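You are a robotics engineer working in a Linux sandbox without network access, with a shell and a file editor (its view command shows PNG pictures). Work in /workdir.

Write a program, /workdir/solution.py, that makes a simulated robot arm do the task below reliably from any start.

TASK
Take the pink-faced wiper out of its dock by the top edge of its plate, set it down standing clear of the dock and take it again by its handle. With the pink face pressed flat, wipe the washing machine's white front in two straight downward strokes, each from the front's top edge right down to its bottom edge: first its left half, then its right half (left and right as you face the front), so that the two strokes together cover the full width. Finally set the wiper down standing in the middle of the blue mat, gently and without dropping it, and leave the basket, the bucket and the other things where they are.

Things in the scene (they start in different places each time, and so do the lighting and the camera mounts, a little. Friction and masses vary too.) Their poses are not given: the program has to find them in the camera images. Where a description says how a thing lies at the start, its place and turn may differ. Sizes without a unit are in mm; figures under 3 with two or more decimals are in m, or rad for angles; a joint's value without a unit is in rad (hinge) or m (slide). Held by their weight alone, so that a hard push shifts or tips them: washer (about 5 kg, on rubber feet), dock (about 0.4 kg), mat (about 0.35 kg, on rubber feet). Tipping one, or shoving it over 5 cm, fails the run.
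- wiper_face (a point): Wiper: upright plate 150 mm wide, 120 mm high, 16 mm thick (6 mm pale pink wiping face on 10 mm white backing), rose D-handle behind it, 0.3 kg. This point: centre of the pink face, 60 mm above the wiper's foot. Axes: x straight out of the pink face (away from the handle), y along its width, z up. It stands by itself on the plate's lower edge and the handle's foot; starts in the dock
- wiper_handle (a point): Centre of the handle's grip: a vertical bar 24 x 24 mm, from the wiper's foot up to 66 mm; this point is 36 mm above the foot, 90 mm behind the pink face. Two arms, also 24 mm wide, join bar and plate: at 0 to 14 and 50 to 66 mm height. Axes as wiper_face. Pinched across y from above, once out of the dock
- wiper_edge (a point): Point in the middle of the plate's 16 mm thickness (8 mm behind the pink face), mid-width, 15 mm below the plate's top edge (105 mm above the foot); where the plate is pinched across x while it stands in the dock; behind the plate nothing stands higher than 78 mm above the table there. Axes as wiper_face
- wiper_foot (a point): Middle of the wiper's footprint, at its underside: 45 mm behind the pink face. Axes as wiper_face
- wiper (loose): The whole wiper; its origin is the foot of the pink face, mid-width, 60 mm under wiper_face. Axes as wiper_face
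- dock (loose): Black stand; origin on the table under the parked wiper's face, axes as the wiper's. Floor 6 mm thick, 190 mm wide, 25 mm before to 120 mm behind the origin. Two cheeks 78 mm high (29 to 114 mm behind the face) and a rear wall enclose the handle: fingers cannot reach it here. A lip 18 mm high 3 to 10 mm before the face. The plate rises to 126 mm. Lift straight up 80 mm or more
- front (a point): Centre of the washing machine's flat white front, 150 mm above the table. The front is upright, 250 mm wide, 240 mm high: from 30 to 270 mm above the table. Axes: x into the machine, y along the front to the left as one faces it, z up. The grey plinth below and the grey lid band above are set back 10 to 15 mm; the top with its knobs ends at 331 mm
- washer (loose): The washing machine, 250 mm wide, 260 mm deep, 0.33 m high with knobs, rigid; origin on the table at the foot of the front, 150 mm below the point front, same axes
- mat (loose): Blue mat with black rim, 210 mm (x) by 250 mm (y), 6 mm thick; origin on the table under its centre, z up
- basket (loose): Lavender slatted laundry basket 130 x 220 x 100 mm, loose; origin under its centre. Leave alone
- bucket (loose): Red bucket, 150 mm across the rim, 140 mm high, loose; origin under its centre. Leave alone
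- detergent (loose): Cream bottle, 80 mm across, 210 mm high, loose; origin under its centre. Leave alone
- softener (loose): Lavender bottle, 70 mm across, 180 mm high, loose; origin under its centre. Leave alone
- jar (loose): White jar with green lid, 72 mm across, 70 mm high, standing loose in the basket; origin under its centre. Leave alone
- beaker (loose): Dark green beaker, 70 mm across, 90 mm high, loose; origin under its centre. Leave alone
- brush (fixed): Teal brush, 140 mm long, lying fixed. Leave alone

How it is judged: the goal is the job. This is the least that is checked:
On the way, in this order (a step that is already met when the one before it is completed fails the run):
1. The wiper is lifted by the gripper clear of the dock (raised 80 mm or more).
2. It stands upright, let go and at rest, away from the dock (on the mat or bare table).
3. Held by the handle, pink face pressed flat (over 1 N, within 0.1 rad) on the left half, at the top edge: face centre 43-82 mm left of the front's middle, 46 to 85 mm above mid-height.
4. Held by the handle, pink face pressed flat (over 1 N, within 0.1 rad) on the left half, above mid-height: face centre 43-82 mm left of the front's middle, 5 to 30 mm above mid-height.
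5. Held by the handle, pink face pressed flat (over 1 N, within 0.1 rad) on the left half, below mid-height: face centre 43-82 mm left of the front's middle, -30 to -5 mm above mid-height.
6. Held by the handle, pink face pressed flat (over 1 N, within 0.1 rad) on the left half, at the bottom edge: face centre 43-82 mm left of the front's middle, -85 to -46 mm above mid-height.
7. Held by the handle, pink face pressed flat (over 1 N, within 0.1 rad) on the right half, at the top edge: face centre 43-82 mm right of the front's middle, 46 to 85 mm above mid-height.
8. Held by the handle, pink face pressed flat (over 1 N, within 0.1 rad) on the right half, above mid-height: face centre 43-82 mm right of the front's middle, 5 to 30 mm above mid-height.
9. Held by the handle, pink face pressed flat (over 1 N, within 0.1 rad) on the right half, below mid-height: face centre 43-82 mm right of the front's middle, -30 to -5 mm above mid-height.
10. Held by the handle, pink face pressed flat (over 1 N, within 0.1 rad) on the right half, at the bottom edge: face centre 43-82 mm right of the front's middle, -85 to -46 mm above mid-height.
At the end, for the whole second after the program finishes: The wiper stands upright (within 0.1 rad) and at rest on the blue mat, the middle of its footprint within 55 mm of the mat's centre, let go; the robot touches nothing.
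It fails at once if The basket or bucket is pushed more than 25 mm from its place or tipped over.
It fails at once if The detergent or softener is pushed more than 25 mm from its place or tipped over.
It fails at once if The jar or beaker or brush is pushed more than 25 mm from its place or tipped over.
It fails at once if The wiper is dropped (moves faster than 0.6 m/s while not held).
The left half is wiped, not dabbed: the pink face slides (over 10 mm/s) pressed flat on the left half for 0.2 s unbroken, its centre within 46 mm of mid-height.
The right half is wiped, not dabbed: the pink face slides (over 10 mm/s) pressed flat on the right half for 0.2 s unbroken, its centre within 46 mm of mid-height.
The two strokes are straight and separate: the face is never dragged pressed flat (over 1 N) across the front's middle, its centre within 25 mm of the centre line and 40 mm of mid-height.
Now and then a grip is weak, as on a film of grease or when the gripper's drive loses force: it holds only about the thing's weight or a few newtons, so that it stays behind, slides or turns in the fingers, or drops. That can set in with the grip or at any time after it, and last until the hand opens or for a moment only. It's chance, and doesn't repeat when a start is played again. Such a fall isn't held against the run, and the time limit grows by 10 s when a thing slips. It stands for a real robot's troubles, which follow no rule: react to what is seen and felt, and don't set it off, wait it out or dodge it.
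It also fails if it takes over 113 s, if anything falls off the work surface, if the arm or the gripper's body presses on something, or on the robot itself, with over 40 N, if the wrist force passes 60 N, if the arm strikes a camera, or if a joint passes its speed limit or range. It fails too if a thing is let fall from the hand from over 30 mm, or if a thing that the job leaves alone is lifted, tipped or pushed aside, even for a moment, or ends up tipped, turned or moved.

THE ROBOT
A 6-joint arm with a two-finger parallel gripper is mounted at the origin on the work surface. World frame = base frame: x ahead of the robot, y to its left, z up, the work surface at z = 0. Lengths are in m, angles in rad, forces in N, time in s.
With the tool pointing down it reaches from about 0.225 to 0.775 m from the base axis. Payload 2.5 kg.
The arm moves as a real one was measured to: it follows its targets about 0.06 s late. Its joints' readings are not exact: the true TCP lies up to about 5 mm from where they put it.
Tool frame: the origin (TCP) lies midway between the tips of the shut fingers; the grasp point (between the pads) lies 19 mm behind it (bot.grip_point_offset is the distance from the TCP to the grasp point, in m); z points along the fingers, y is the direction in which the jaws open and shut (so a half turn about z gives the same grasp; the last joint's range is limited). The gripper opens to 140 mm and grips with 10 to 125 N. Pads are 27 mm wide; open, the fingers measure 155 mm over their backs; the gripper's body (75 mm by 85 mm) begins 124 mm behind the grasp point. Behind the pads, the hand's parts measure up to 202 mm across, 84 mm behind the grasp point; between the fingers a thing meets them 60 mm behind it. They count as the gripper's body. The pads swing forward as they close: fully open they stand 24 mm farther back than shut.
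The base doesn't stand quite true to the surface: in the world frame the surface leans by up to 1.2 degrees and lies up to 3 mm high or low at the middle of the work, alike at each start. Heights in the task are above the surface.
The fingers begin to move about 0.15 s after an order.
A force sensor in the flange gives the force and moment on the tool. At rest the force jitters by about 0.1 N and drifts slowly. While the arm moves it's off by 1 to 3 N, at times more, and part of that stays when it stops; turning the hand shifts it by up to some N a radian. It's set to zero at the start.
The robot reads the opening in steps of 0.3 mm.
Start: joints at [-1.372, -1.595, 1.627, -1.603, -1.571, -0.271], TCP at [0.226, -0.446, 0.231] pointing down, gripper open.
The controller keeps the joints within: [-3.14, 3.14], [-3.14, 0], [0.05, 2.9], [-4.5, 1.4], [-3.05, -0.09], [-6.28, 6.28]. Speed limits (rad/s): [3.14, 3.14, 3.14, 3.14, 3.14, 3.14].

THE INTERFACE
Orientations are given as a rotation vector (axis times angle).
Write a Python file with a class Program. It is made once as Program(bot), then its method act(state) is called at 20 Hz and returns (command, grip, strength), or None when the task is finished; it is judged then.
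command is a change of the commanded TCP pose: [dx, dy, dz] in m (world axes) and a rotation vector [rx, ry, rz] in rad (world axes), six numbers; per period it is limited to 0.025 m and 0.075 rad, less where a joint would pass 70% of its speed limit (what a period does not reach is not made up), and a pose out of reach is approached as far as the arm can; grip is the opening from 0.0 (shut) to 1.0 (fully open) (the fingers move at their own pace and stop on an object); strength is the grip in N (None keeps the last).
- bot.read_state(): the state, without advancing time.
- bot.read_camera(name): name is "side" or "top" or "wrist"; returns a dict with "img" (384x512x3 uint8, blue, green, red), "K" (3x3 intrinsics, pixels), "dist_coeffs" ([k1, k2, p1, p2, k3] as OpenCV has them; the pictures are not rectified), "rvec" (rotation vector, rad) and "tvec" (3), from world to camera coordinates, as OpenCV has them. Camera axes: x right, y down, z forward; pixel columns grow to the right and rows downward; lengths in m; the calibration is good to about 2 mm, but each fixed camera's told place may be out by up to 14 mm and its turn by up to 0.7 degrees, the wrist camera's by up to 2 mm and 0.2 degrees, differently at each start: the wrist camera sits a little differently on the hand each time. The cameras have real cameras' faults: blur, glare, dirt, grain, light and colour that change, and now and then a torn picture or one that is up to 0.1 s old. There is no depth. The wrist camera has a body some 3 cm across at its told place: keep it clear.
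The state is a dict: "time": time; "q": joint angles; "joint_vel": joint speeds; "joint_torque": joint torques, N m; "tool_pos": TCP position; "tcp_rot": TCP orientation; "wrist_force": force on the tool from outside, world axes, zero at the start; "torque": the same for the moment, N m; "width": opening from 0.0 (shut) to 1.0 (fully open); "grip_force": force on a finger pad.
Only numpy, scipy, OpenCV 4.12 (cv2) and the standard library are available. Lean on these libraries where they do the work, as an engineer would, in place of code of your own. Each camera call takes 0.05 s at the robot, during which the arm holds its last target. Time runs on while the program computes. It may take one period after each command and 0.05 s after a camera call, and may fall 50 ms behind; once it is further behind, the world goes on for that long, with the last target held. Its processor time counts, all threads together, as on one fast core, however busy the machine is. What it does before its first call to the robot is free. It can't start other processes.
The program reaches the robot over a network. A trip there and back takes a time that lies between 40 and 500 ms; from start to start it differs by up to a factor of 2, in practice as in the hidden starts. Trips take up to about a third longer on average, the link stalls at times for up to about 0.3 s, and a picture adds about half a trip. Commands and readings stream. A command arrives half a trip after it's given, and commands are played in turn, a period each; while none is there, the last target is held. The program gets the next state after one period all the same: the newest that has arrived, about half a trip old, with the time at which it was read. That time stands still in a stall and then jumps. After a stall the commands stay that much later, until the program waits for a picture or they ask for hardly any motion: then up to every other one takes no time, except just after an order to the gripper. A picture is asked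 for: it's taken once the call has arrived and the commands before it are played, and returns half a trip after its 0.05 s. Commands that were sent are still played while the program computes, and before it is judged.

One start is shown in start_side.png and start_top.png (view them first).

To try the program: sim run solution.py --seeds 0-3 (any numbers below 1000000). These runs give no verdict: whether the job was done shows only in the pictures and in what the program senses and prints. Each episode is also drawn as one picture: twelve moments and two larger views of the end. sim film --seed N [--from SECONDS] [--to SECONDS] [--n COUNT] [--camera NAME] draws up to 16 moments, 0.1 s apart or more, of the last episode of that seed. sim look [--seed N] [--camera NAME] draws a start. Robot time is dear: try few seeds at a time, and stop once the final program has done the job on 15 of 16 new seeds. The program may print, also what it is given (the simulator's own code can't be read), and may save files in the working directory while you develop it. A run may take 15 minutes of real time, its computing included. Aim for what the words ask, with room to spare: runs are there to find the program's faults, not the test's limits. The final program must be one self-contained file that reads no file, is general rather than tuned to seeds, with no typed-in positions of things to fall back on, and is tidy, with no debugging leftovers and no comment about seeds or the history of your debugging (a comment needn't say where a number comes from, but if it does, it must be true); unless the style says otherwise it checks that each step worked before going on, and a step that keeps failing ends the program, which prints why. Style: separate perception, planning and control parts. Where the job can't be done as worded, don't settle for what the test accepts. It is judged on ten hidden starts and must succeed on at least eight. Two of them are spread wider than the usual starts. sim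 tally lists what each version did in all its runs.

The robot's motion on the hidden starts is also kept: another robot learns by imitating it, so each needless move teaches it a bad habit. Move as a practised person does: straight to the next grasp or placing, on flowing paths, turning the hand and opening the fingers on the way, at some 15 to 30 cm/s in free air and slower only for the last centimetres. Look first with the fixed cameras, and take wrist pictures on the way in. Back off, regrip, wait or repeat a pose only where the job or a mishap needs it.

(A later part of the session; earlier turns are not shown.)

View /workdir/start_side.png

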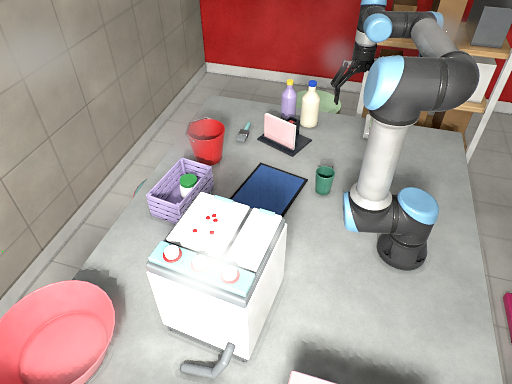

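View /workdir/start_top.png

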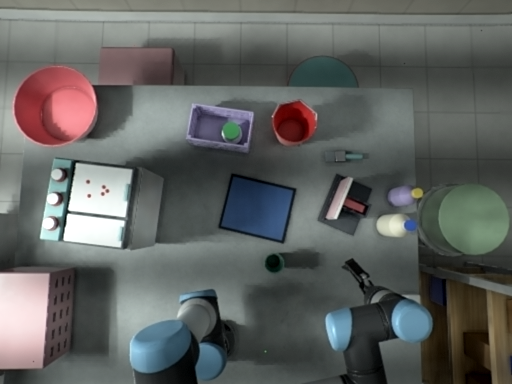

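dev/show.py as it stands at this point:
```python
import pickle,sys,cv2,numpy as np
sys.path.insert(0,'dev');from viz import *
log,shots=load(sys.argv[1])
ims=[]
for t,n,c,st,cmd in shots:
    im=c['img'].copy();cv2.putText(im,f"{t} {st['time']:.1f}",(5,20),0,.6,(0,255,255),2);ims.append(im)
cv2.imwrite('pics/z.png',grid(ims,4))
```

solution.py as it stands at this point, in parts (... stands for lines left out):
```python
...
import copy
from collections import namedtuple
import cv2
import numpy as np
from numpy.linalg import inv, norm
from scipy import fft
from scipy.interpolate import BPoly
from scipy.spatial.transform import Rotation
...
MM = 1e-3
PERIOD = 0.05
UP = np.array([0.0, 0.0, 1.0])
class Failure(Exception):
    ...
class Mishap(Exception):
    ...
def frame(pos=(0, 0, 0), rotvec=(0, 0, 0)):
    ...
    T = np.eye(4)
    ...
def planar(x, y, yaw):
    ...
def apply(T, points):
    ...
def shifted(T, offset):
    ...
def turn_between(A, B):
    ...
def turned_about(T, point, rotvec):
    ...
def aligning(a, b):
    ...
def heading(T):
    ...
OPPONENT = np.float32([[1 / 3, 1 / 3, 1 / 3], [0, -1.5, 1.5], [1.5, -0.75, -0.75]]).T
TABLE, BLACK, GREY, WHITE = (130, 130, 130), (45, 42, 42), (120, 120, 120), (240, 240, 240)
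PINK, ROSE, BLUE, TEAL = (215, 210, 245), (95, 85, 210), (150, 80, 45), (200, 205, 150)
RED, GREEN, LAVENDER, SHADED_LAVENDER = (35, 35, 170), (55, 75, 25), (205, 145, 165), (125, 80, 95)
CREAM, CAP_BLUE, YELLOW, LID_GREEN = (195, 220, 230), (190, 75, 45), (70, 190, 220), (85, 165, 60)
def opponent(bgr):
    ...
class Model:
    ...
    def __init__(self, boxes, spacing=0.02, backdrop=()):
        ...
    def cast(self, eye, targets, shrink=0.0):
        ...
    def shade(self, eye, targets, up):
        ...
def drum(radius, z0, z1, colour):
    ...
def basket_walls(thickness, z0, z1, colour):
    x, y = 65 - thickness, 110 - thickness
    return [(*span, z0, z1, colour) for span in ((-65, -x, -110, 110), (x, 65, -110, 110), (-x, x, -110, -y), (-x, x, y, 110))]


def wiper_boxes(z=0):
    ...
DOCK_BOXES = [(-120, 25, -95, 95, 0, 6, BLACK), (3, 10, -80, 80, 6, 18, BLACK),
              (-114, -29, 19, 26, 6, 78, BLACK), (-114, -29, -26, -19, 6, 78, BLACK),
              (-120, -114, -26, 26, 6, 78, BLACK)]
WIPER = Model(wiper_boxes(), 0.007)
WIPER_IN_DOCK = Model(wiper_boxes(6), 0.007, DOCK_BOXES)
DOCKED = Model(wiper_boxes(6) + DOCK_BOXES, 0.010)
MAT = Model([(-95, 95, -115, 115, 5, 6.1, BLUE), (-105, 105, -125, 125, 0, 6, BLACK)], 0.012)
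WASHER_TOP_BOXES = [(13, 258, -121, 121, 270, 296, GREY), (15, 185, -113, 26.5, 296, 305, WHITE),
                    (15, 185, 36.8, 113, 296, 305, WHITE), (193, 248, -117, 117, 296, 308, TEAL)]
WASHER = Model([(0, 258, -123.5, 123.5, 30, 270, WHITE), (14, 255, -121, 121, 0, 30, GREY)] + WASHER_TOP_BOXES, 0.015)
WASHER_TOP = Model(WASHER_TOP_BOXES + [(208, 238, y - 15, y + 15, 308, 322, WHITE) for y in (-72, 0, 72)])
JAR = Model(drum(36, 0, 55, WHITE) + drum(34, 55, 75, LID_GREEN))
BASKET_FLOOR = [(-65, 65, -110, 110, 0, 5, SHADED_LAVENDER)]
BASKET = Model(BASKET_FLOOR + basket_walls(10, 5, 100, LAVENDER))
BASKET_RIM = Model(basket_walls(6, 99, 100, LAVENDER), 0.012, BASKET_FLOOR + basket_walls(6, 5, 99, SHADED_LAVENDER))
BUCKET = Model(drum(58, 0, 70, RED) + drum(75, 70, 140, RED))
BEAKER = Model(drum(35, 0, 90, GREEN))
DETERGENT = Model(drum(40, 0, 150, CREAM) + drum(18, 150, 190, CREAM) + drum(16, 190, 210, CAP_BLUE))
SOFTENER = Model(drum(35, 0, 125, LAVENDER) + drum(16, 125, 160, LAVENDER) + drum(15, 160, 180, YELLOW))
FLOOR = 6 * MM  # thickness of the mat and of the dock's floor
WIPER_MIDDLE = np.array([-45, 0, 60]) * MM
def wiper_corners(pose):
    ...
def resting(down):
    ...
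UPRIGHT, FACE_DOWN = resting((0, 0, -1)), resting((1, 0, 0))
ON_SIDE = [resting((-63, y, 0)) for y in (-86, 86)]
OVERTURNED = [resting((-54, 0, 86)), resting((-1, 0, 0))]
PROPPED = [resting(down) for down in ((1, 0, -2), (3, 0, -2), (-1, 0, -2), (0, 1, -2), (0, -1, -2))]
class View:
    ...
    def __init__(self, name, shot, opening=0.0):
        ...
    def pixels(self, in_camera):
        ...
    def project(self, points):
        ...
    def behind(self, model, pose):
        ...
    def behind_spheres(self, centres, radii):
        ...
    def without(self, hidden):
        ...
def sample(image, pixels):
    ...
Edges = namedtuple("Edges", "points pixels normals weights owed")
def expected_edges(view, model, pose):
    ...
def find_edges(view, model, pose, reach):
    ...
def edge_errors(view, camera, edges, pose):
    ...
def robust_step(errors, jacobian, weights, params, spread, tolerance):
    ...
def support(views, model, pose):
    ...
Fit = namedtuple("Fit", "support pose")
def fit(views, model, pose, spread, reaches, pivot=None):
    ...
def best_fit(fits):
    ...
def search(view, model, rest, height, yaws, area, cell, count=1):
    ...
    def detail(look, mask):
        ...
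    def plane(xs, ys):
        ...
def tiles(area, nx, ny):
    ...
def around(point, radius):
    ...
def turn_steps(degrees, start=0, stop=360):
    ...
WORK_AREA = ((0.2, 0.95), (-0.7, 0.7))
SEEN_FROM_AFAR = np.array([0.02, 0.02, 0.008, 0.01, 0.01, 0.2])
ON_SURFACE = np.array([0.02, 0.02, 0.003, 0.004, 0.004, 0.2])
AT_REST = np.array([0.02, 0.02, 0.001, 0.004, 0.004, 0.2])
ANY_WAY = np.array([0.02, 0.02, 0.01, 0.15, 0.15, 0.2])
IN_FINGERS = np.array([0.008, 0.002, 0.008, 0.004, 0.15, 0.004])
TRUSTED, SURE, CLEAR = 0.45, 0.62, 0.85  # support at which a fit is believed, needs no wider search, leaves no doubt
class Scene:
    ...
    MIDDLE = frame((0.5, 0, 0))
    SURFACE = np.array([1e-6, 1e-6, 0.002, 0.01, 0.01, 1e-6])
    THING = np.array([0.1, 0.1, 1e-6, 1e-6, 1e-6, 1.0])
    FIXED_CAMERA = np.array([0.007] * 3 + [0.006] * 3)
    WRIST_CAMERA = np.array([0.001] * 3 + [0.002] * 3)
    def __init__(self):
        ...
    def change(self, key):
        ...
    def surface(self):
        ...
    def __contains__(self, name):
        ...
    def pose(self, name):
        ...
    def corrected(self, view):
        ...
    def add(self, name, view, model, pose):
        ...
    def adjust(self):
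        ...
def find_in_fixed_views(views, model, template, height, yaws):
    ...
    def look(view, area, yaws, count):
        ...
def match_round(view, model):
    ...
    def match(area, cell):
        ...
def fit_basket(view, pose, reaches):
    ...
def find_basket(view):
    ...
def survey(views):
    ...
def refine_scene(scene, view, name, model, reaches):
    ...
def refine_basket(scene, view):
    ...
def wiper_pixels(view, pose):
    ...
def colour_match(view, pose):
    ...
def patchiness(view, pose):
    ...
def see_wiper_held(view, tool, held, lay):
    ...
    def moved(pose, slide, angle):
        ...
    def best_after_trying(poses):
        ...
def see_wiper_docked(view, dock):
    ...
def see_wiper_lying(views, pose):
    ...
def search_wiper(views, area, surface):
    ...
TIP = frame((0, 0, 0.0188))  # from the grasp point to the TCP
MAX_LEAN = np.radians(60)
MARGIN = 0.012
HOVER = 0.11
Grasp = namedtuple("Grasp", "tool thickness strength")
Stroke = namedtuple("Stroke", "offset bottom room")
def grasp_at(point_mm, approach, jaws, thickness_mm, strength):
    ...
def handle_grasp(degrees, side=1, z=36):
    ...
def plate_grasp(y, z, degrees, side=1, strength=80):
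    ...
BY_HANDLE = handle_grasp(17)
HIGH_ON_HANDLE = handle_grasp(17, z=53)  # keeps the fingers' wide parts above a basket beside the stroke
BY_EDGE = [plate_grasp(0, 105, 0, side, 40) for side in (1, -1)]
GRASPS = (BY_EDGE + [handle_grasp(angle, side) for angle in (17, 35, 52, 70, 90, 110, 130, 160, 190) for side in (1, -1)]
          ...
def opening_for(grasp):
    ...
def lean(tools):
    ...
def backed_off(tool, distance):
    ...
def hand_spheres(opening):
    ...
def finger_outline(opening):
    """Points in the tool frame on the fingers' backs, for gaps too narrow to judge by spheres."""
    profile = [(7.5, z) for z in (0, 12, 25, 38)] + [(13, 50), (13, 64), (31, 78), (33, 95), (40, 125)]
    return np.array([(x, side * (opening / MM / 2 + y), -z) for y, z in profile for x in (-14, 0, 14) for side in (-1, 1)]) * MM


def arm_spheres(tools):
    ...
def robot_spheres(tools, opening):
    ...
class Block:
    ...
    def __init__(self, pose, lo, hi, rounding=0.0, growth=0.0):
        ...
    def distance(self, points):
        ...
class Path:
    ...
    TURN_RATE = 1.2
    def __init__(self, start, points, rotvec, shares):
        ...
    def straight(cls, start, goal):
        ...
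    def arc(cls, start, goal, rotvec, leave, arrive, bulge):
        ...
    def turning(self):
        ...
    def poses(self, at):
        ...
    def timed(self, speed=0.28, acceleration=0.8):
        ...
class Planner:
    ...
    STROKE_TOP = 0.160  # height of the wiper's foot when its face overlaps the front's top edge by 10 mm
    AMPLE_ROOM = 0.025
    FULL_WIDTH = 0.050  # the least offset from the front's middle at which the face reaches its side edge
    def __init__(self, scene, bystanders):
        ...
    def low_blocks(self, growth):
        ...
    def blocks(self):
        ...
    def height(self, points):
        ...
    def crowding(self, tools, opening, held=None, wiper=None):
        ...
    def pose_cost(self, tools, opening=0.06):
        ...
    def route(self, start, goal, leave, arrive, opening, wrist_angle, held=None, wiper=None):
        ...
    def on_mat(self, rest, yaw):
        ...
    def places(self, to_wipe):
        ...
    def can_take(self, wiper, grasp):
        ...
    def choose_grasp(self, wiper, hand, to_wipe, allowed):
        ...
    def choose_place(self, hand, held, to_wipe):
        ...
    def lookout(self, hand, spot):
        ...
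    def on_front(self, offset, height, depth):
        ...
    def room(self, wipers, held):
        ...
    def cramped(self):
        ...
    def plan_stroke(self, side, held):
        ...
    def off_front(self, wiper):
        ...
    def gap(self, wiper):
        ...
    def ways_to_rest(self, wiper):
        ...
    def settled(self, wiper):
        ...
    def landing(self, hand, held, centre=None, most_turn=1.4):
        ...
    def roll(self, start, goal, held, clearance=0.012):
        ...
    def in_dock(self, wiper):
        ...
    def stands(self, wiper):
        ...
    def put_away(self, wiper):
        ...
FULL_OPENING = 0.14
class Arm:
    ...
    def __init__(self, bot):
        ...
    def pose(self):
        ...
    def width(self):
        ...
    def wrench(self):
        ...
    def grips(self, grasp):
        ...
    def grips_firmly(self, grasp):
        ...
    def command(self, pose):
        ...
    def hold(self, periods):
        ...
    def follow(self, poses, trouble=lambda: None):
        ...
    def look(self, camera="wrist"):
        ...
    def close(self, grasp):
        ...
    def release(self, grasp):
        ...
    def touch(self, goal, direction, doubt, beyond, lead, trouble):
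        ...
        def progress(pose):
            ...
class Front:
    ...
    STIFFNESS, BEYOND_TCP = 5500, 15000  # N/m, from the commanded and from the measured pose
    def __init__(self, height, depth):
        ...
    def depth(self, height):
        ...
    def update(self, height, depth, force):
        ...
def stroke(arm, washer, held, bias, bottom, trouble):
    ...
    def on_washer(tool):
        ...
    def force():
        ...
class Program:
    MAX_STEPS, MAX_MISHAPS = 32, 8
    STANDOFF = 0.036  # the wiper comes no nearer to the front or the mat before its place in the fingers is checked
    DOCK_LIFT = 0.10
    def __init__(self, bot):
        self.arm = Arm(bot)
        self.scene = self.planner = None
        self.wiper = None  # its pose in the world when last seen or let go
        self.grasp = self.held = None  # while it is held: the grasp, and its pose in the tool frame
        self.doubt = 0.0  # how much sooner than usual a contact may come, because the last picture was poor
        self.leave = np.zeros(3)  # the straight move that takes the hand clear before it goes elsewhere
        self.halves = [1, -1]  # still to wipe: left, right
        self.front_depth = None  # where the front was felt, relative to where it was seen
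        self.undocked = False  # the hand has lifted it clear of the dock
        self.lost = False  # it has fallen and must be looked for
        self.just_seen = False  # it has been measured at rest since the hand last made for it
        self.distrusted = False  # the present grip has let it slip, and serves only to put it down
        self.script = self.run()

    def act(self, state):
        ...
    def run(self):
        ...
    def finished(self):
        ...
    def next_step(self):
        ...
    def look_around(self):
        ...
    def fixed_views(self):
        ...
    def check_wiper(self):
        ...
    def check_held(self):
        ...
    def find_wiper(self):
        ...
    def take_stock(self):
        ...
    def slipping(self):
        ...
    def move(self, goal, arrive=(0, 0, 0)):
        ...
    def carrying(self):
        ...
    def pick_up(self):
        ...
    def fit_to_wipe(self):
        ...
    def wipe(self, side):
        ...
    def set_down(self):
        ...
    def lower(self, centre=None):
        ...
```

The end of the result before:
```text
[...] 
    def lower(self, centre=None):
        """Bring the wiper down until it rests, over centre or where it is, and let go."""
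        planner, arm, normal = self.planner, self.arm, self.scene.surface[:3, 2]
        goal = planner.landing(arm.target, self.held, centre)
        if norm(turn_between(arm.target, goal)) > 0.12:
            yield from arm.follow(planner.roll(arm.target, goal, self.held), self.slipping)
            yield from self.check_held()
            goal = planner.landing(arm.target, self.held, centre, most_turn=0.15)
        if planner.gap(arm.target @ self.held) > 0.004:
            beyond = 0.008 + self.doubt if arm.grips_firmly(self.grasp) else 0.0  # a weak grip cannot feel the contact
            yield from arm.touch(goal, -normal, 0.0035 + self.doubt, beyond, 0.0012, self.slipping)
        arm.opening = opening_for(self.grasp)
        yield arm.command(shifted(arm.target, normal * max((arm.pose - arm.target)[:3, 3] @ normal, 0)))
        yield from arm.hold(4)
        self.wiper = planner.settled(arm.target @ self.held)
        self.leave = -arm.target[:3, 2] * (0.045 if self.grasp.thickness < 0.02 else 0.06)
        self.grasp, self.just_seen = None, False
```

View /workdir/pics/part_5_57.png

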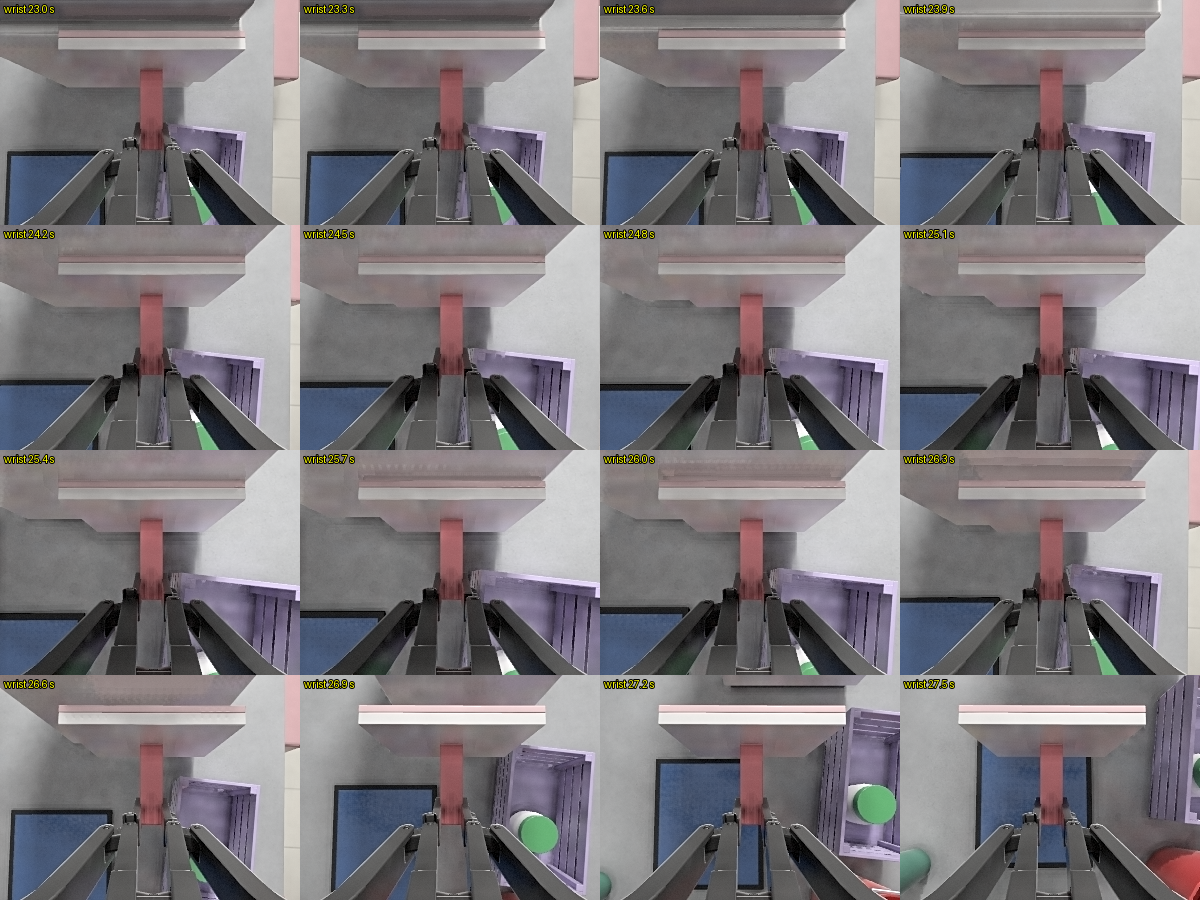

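```bash
cd /workdir && python3 - <<'E'
s=open('solution.py').read()
def rep(a,b):
    global s
    assert s.count(a)==1,(a,s.count(a));s=s.replace(a,b)
rep('''    return [(*span, z0, z1, colour) for span in ((-65, -x, -110, 110), (x, 65, -110, 110), (-x, x, -110, -y), (-x, x, y, 110))]''',
'''    spans = (-65, -x, -110, 110), (x, 65, -110, 110), (-x, x, -110, -y), (-x, x, y, 110)
    return [(*span, z0, z1, colour) for span in spans]''')
rep('''    return np.array([(x, side * (opening / MM / 2 + y), -z) for y, z in profile for x in (-14, 0, 14) for side in (-1, 1)]) * MM''',
'''    return MM * np.array([(x, side * (opening / MM / 2 + y), -z)
                          for y, z in profile for x in (-14, 0, 14) for side in (-1, 1)])''')
rep("# the hand has lifted it clear of the dock","# the hand has lifted the wiper clear of the dock")
rep("# its pose in the world when last seen or let go","# the wiper's pose in the world when last seen or let go")
open('solution.py','w').write(s)
import sys;sys.path.insert(0,'.');import solution as P,numpy as np
for r in (.40,.66,.69,.72):
    print(r,[[int(1e3*min(P.arm_spheres((P.planar(r*np.cos(a),r*np.sin(a),np.radians(h))@P.frame((d,y,z))@P.HIGH_ON_HANDLE.tool)[None])[2][0] for y in(-.06,.06) for z,d in((.16,-.036),(.16,0),(.02,0)))) for h in(75,95,118)] for a in(.05,.3,.55)])
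E
md5sum solution.py; sim run solution.py --seeds 104-107 2>&1 | tee -a dev/final.txt
```

```text
0.4 [[71, 114, 117], [35, 86, 115], [6, 48, 110]]
0.66 [[111, 59, -4], [111, 106, 33], [111, 111, 77]]
0.69 [[102, 34, -30], [111, 82, 7], [111, 111, 52]]
0.72 [[78, 8, -56], [111, 57, -18], [111, 105, 27]]
37aacc05155ef8ac31f912d23f189c1c  solution.py
seed 104: ran (33.05 s, 0.57 s of it while the program computed)
  peaks (forces smoothed over 0.04 s; joint_speed as a share of its limit): {'wrist_N': 15.07, 'joint_speed': 0.44}
  printed:
    Done: both halves wiped, the wiper stands on the mat.
seed 105: ran (35.89 s, 0.49 s of it while the program computed)
  peaks (forces smoothed over 0.04 s; joint_speed as a share of its limit): {'wrist_N': 28.1, 'joint_speed': 0.48}
  printed:
    Done: both halves wiped, the wiper stands on the mat.
seed 106: ran (33.37 s, 0.62 s of it while the program computed)
  peaks (forces smoothed over 0.04 s; joint_speed as a share of its limit): {'wrist_N': 23.95, 'joint_speed': 0.48}
  printed:
    Done: both halves wiped, the wiper stands on the mat.
seed 107: ran (35.78 s, 0.65 s of it while the program computed)
  peaks (forces smoothed over 0.04 s; joint_speed as a share of its limit): {'wrist_N': 19.96, 'joint_speed': 0.46}
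  printed:
    Done: both halves wiped, the wiper stands on the mat.
seed 104 drawn, picture: /workdir/pics/film_89_104.png
seed 105 drawn, picture: /workdir/pics/film_89_105.png
seed 106 drawn, picture: /workdir/pics/film_89_106.png
seed 107 drawn, picture: /workdir/pics/film_89_107.png
4 run
```

```bash
cd /workdir && sim run solution.py --seeds 108-111 2>&1 | tee -a dev/final.txt | grep -v -e drawn -e printed:
cat > dev/ends.py <<'E'
import sys,glob,cv2,numpy as np,os
ims=[]
for s in sys.argv[1:]:
    im=cv2.imread(max(glob.glob(f'pics/film_*_{s}.png'),key=os.path.getmtime))[675:];im=cv2.resize(im,(900,338));cv2.putText(im,s,(5,330),0,1,(0,255,255),2);ims.append(im)
cv2.imwrite('pics/z.png',np.vstack([np.hstack(ims[i:i+2]) for i in range(0,len(ims),2)]))
E
python3 dev/ends.py 104 105 106 107 108 109 110 111; sim film --seed 105 --from 18 --to 30 --n 16 --camera wrist
```

View /workdir/pics/z.png

```text
seed 108: ran (31.07 s, 0.61 s of it while the program computed)
  peaks (forces smoothed over 0.04 s; joint_speed as a share of its limit): {'wrist_N': 17.68, 'joint_speed': 0.45}
    Done: both halves wiped, the wiper stands on the mat.
seed 109: ran (36.71 s, 0.62 s of it while the program computed)
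  peaks (forces smoothed over 0.04 s; joint_speed as a share of its limit): {'wrist_N': 19.02, 'joint_speed': 0.45}
    Done: both halves wiped, the wiper stands on the mat.
seed 110: ran (34.03 s, 0.54 s of it while the program computed)
  peaks (forces smoothed over 0.04 s; joint_speed as a share of its limit): {'wrist_N': 20.91, 'joint_speed': 0.46}
    Done: both halves wiped, the wiper stands on the mat.
seed 111: ran (35.7 s, 0.53 s of it while the program computed)
  peaks (forces smoothed over 0.04 s; joint_speed as a share of its limit): {'wrist_N': 16.03, 'joint_speed': 0.44}
    Done: both halves wiped, the wiper stands on the mat.
4 run
picture: /workdir/pics/part_6_105.png
```

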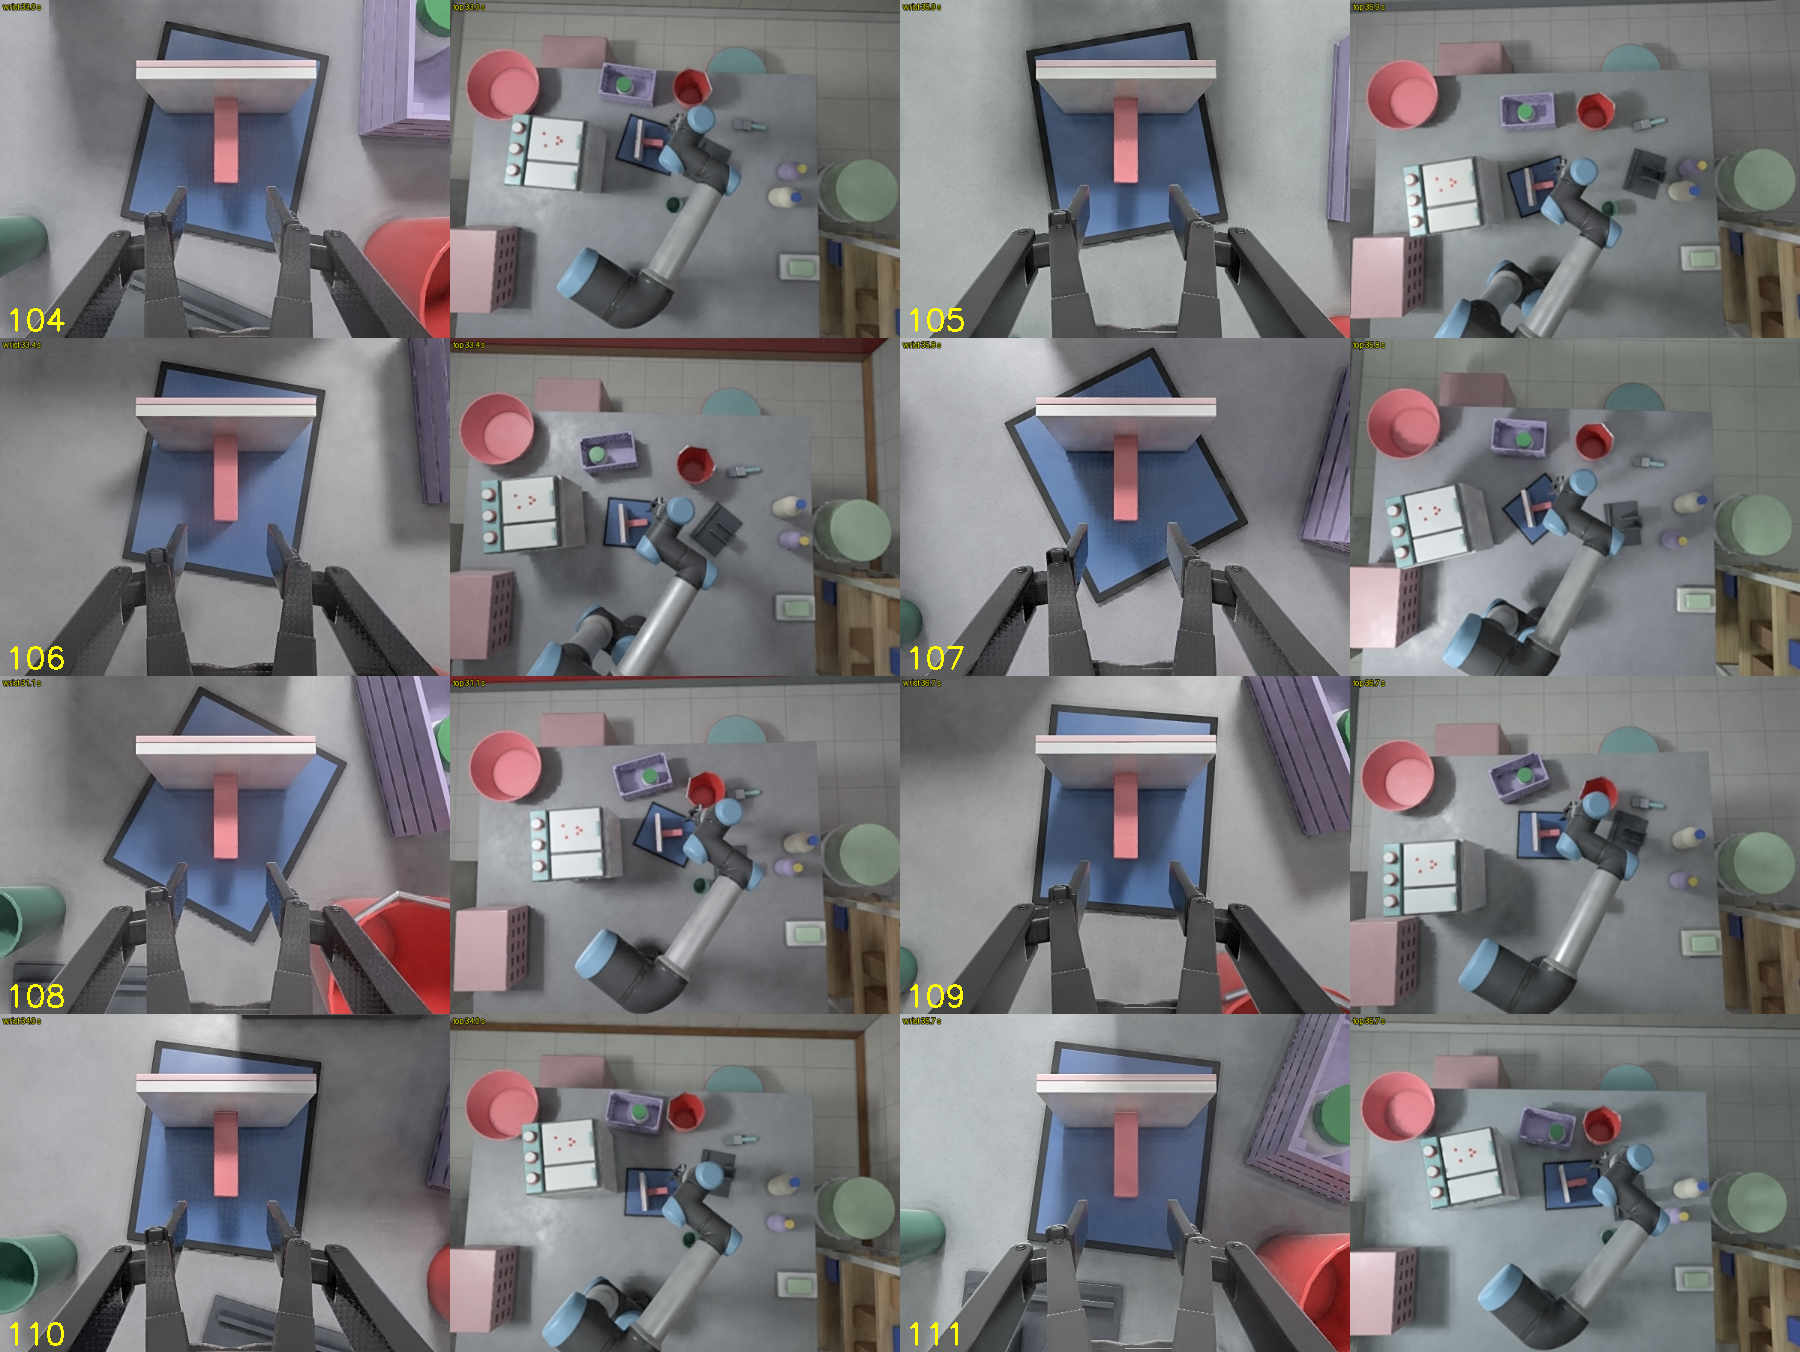

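View /workdir/pics/part_6_105.png

```bash
cd /workdir && sim run solution.py --seeds 112-115 2>&1 | tee -a dev/final.txt | grep -v -e drawn -e printed:
```

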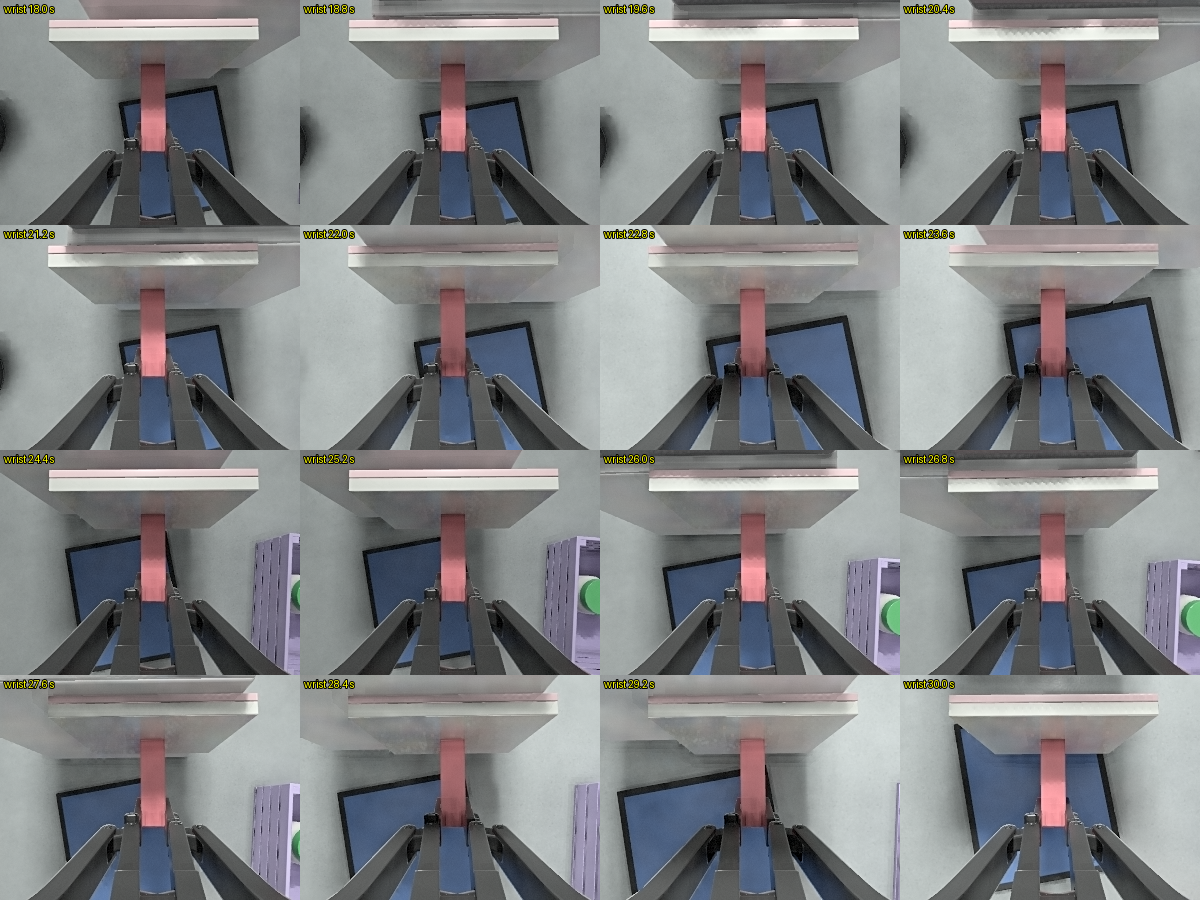

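```text
seed 112: ran (35.83 s, 0.52 s of it while the program computed)
  peaks (forces smoothed over 0.04 s; joint_speed as a share of its limit): {'wrist_N': 20.18, 'joint_speed': 0.46}
    Done: both halves wiped, the wiper stands on the mat.
seed 113: ran (31.59 s, 0.56 s of it while the program computed)
  peaks (forces smoothed over 0.04 s; joint_speed as a share of its limit): {'wrist_N': 19.36, 'joint_speed': 0.47}
    Done: both halves wiped, the wiper stands on the mat.
seed 114: ran (34.73 s, 0.48 s of it while the program computed)
  peaks (forces smoothed over 0.04 s; joint_speed as a share of its limit): {'wrist_N': 17.59, 'joint_speed': 0.46}
    Done: both halves wiped, the wiper stands on the mat.
seed 115: ran (36.81 s, 0.71 s of it while the program computed)
  peaks (forces smoothed over 0.04 s; joint_speed as a share of its limit): {'wrist_N': 13.85, 'joint_speed': 0.44}
    Done: both halves wiped, the wiper stands on the mat.
4 run
```

```bash
cd /workdir && sim run solution.py --seeds 116-119 2>&1 | tee -a dev/final.txt | grep -v -e drawn -e printed:; python3 dev/ends.py 112 113 114 115 116 117 118 119; sim tally; md5sum solution.py
```

View /workdir/pics/z.png

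```text
seed 116: ran (35.73 s, 0.68 s of it while the program computed)
  peaks (forces smoothed over 0.04 s; joint_speed as a share of its limit): {'wrist_N': 20.83, 'joint_speed': 0.43}
    Done: both halves wiped, the wiper stands on the mat.
seed 117: ran (31.97 s, 0.46 s of it while the program computed)
  peaks (forces smoothed over 0.04 s; joint_speed as a share of its limit): {'wrist_N': 22.95, 'joint_speed': 0.48}
    Done: both halves wiped, the wiper stands on the mat.
seed 118: ran (31.22 s, 1.04 s of it while the program computed)
  peaks (forces smoothed over 0.04 s; joint_speed as a share of its limit): {'wrist_N': 10.83, 'joint_speed': 0.48}
    At 5.0 s: the grip has gone weak.
    At 6.4 s: the wiper has left the fingers.
    Giving up: something that must be left alone stands in the way of a stroke
seed 119: ran (32.4 s, 0.62 s of it while the program computed)
  peaks (forces smoothed over 0.04 s; joint_speed as a share of its limit): {'wrist_N': 12.73, 'joint_speed': 0.45}
    Done: both halves wiped, the wiper stands on the mat.
4 run
versions 1-2: 46 runs
version 3, dev/explore.py: 3 runs, on seeds 7-8; peak wrist force 60 N, highest fall 0 mm, largest shift of a thing to be left alone 0 mm
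version 4, dev/explore.py: 3 runs, on seeds 2-4; peak wrist force 25 N, highest fall 0 mm, largest shift of a thing to be left alone 0 mm
version 5, dev/wm.py: 1 runs, on seeds 10; peak wrist force 6 N, highest fall 0 mm, largest shift of a thing to be left alone 0 mm
version 6, dev/try.py: 4 runs, on seeds 0-3; peak wrist force 60 N, highest fall 0 mm, largest shift of a thing to be left alone 0 mm
version 7, dev/try.py: 4 runs, on seeds 0,2,4-5; peak wrist force 30 N, highest fall 91 mm, largest shift of a thing to be left alone 0 mm
version 8, dev/try.py: 4 runs, on seeds 20-23; peak wrist force 22 N, highest fall 0 mm, largest shift of a thing to be left alone 0 mm
version 9, dev/try.py: 4 runs, on seeds 24-27; peak wrist force 55 N, highest fall 113 mm, largest shift of a thing to be left alone 0 mm
version 10, dev/try.py: 4 runs, on seeds 24,28-30; peak wrist force 24 N, highest fall 58 mm, largest shift of a thing to be left alone 0 mm
version 11, dev/try.py: 4 runs, on seeds 31-34; peak wrist force 23 N, highest fall 84 mm, largest shift of a thing to be left alone 0 mm
version 12, solution.py: 4 runs, on seeds 100-103; peak wrist force 63 N, highest fall 0 mm, largest shift of a thing to be left alone 1 mm
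version 13, dev/try.py: 4 runs, on seeds 9,50,57,103; peak wrist force 20 N, highest fall 0 mm, largest shift of a thing to be left alone 0 mm
version 14, solution.py as it stands: 16 runs, on seeds 104-119; peak wrist force 28 N, highest fall 0 mm, largest shift of a thing to be left alone 0 mm
37aacc05155ef8ac31f912d23f189c1c  solution.py
```

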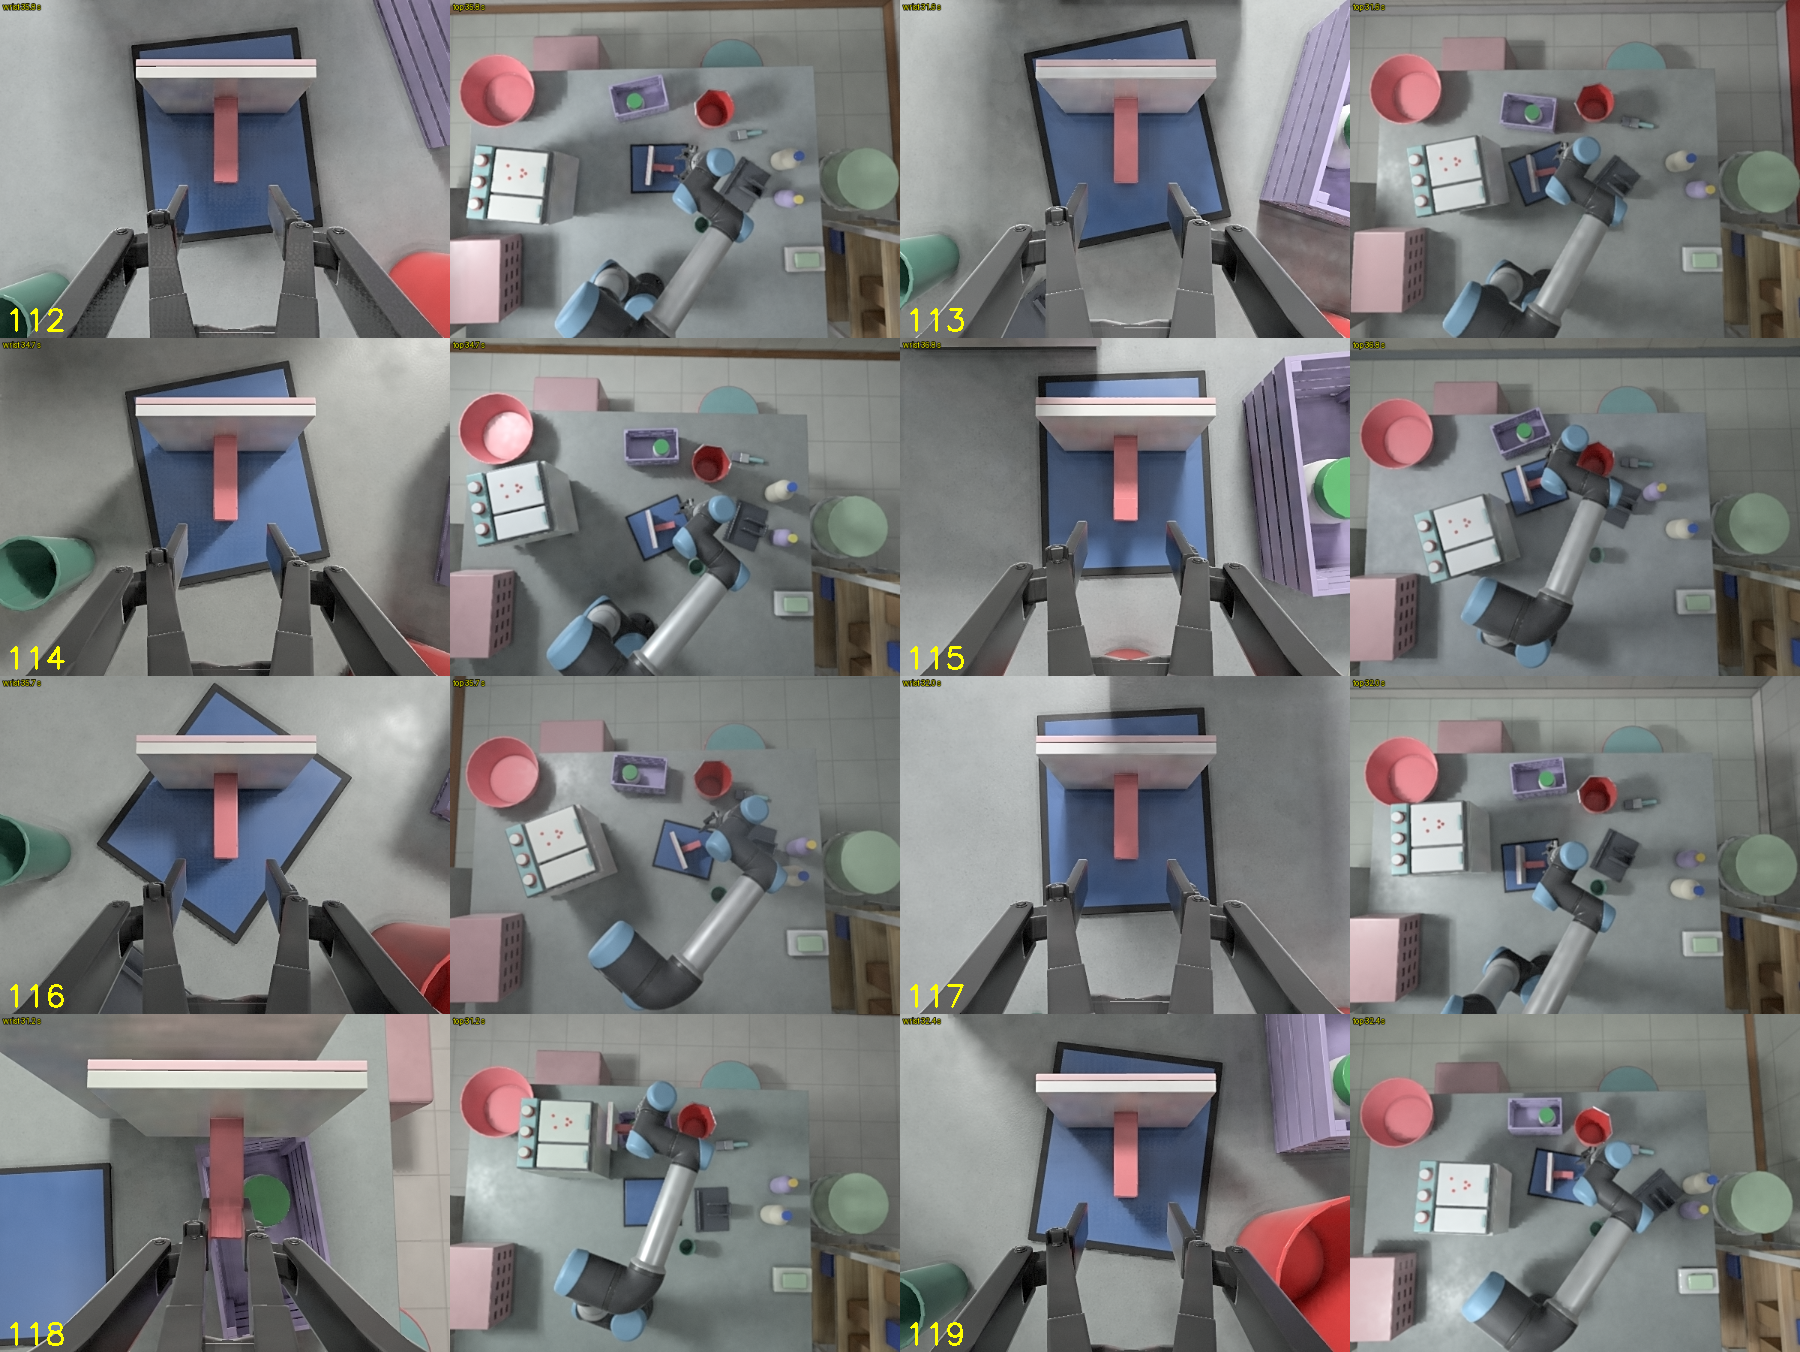

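```bash
cd /workdir && python3 - <<'E'
import ast,re
s=open('solution.py').read();t=ast.parse(s)
names={n.name for n in ast.walk(t) if isinstance(n,(ast.FunctionDef,ast.ClassDef))}|{n.id for n in ast.walk(t) if isinstance(n,ast.Name) and isinstance(n.ctx,ast.Store)}
print('unused',[n for n in names if len(re.findall(r'\b'+n+r'\b',s))<2]);print(re.findall(r'seed|open\(|pickle|imwrite',s),len(s.splitlines()))
E
grep -n "^import\|^from\|print(" solution.py; md5sum solution.py
```

```text
unused ['__contains__', 'act']
[] 1433
7:import copy
8:from collections import namedtuple
10:import cv2
11:import numpy as np
12:from numpy.linalg import inv, norm
13:from scipy import fft
14:from scipy.interpolate import BPoly
15:from scipy.spatial.transform import Rotation
1198:            print("Giving up:", reason)
1209:                print(f"At {self.arm.state['time']:.1f} s: {reason}.")
1214:                print("Done: both halves wiped, the wiper stands on the mat.")
1385:            print(f"There is no room to wipe the outermost {missed} mm of the front without touching something.")
37aacc05155ef8ac31f912d23f189c1c  solution.py
```

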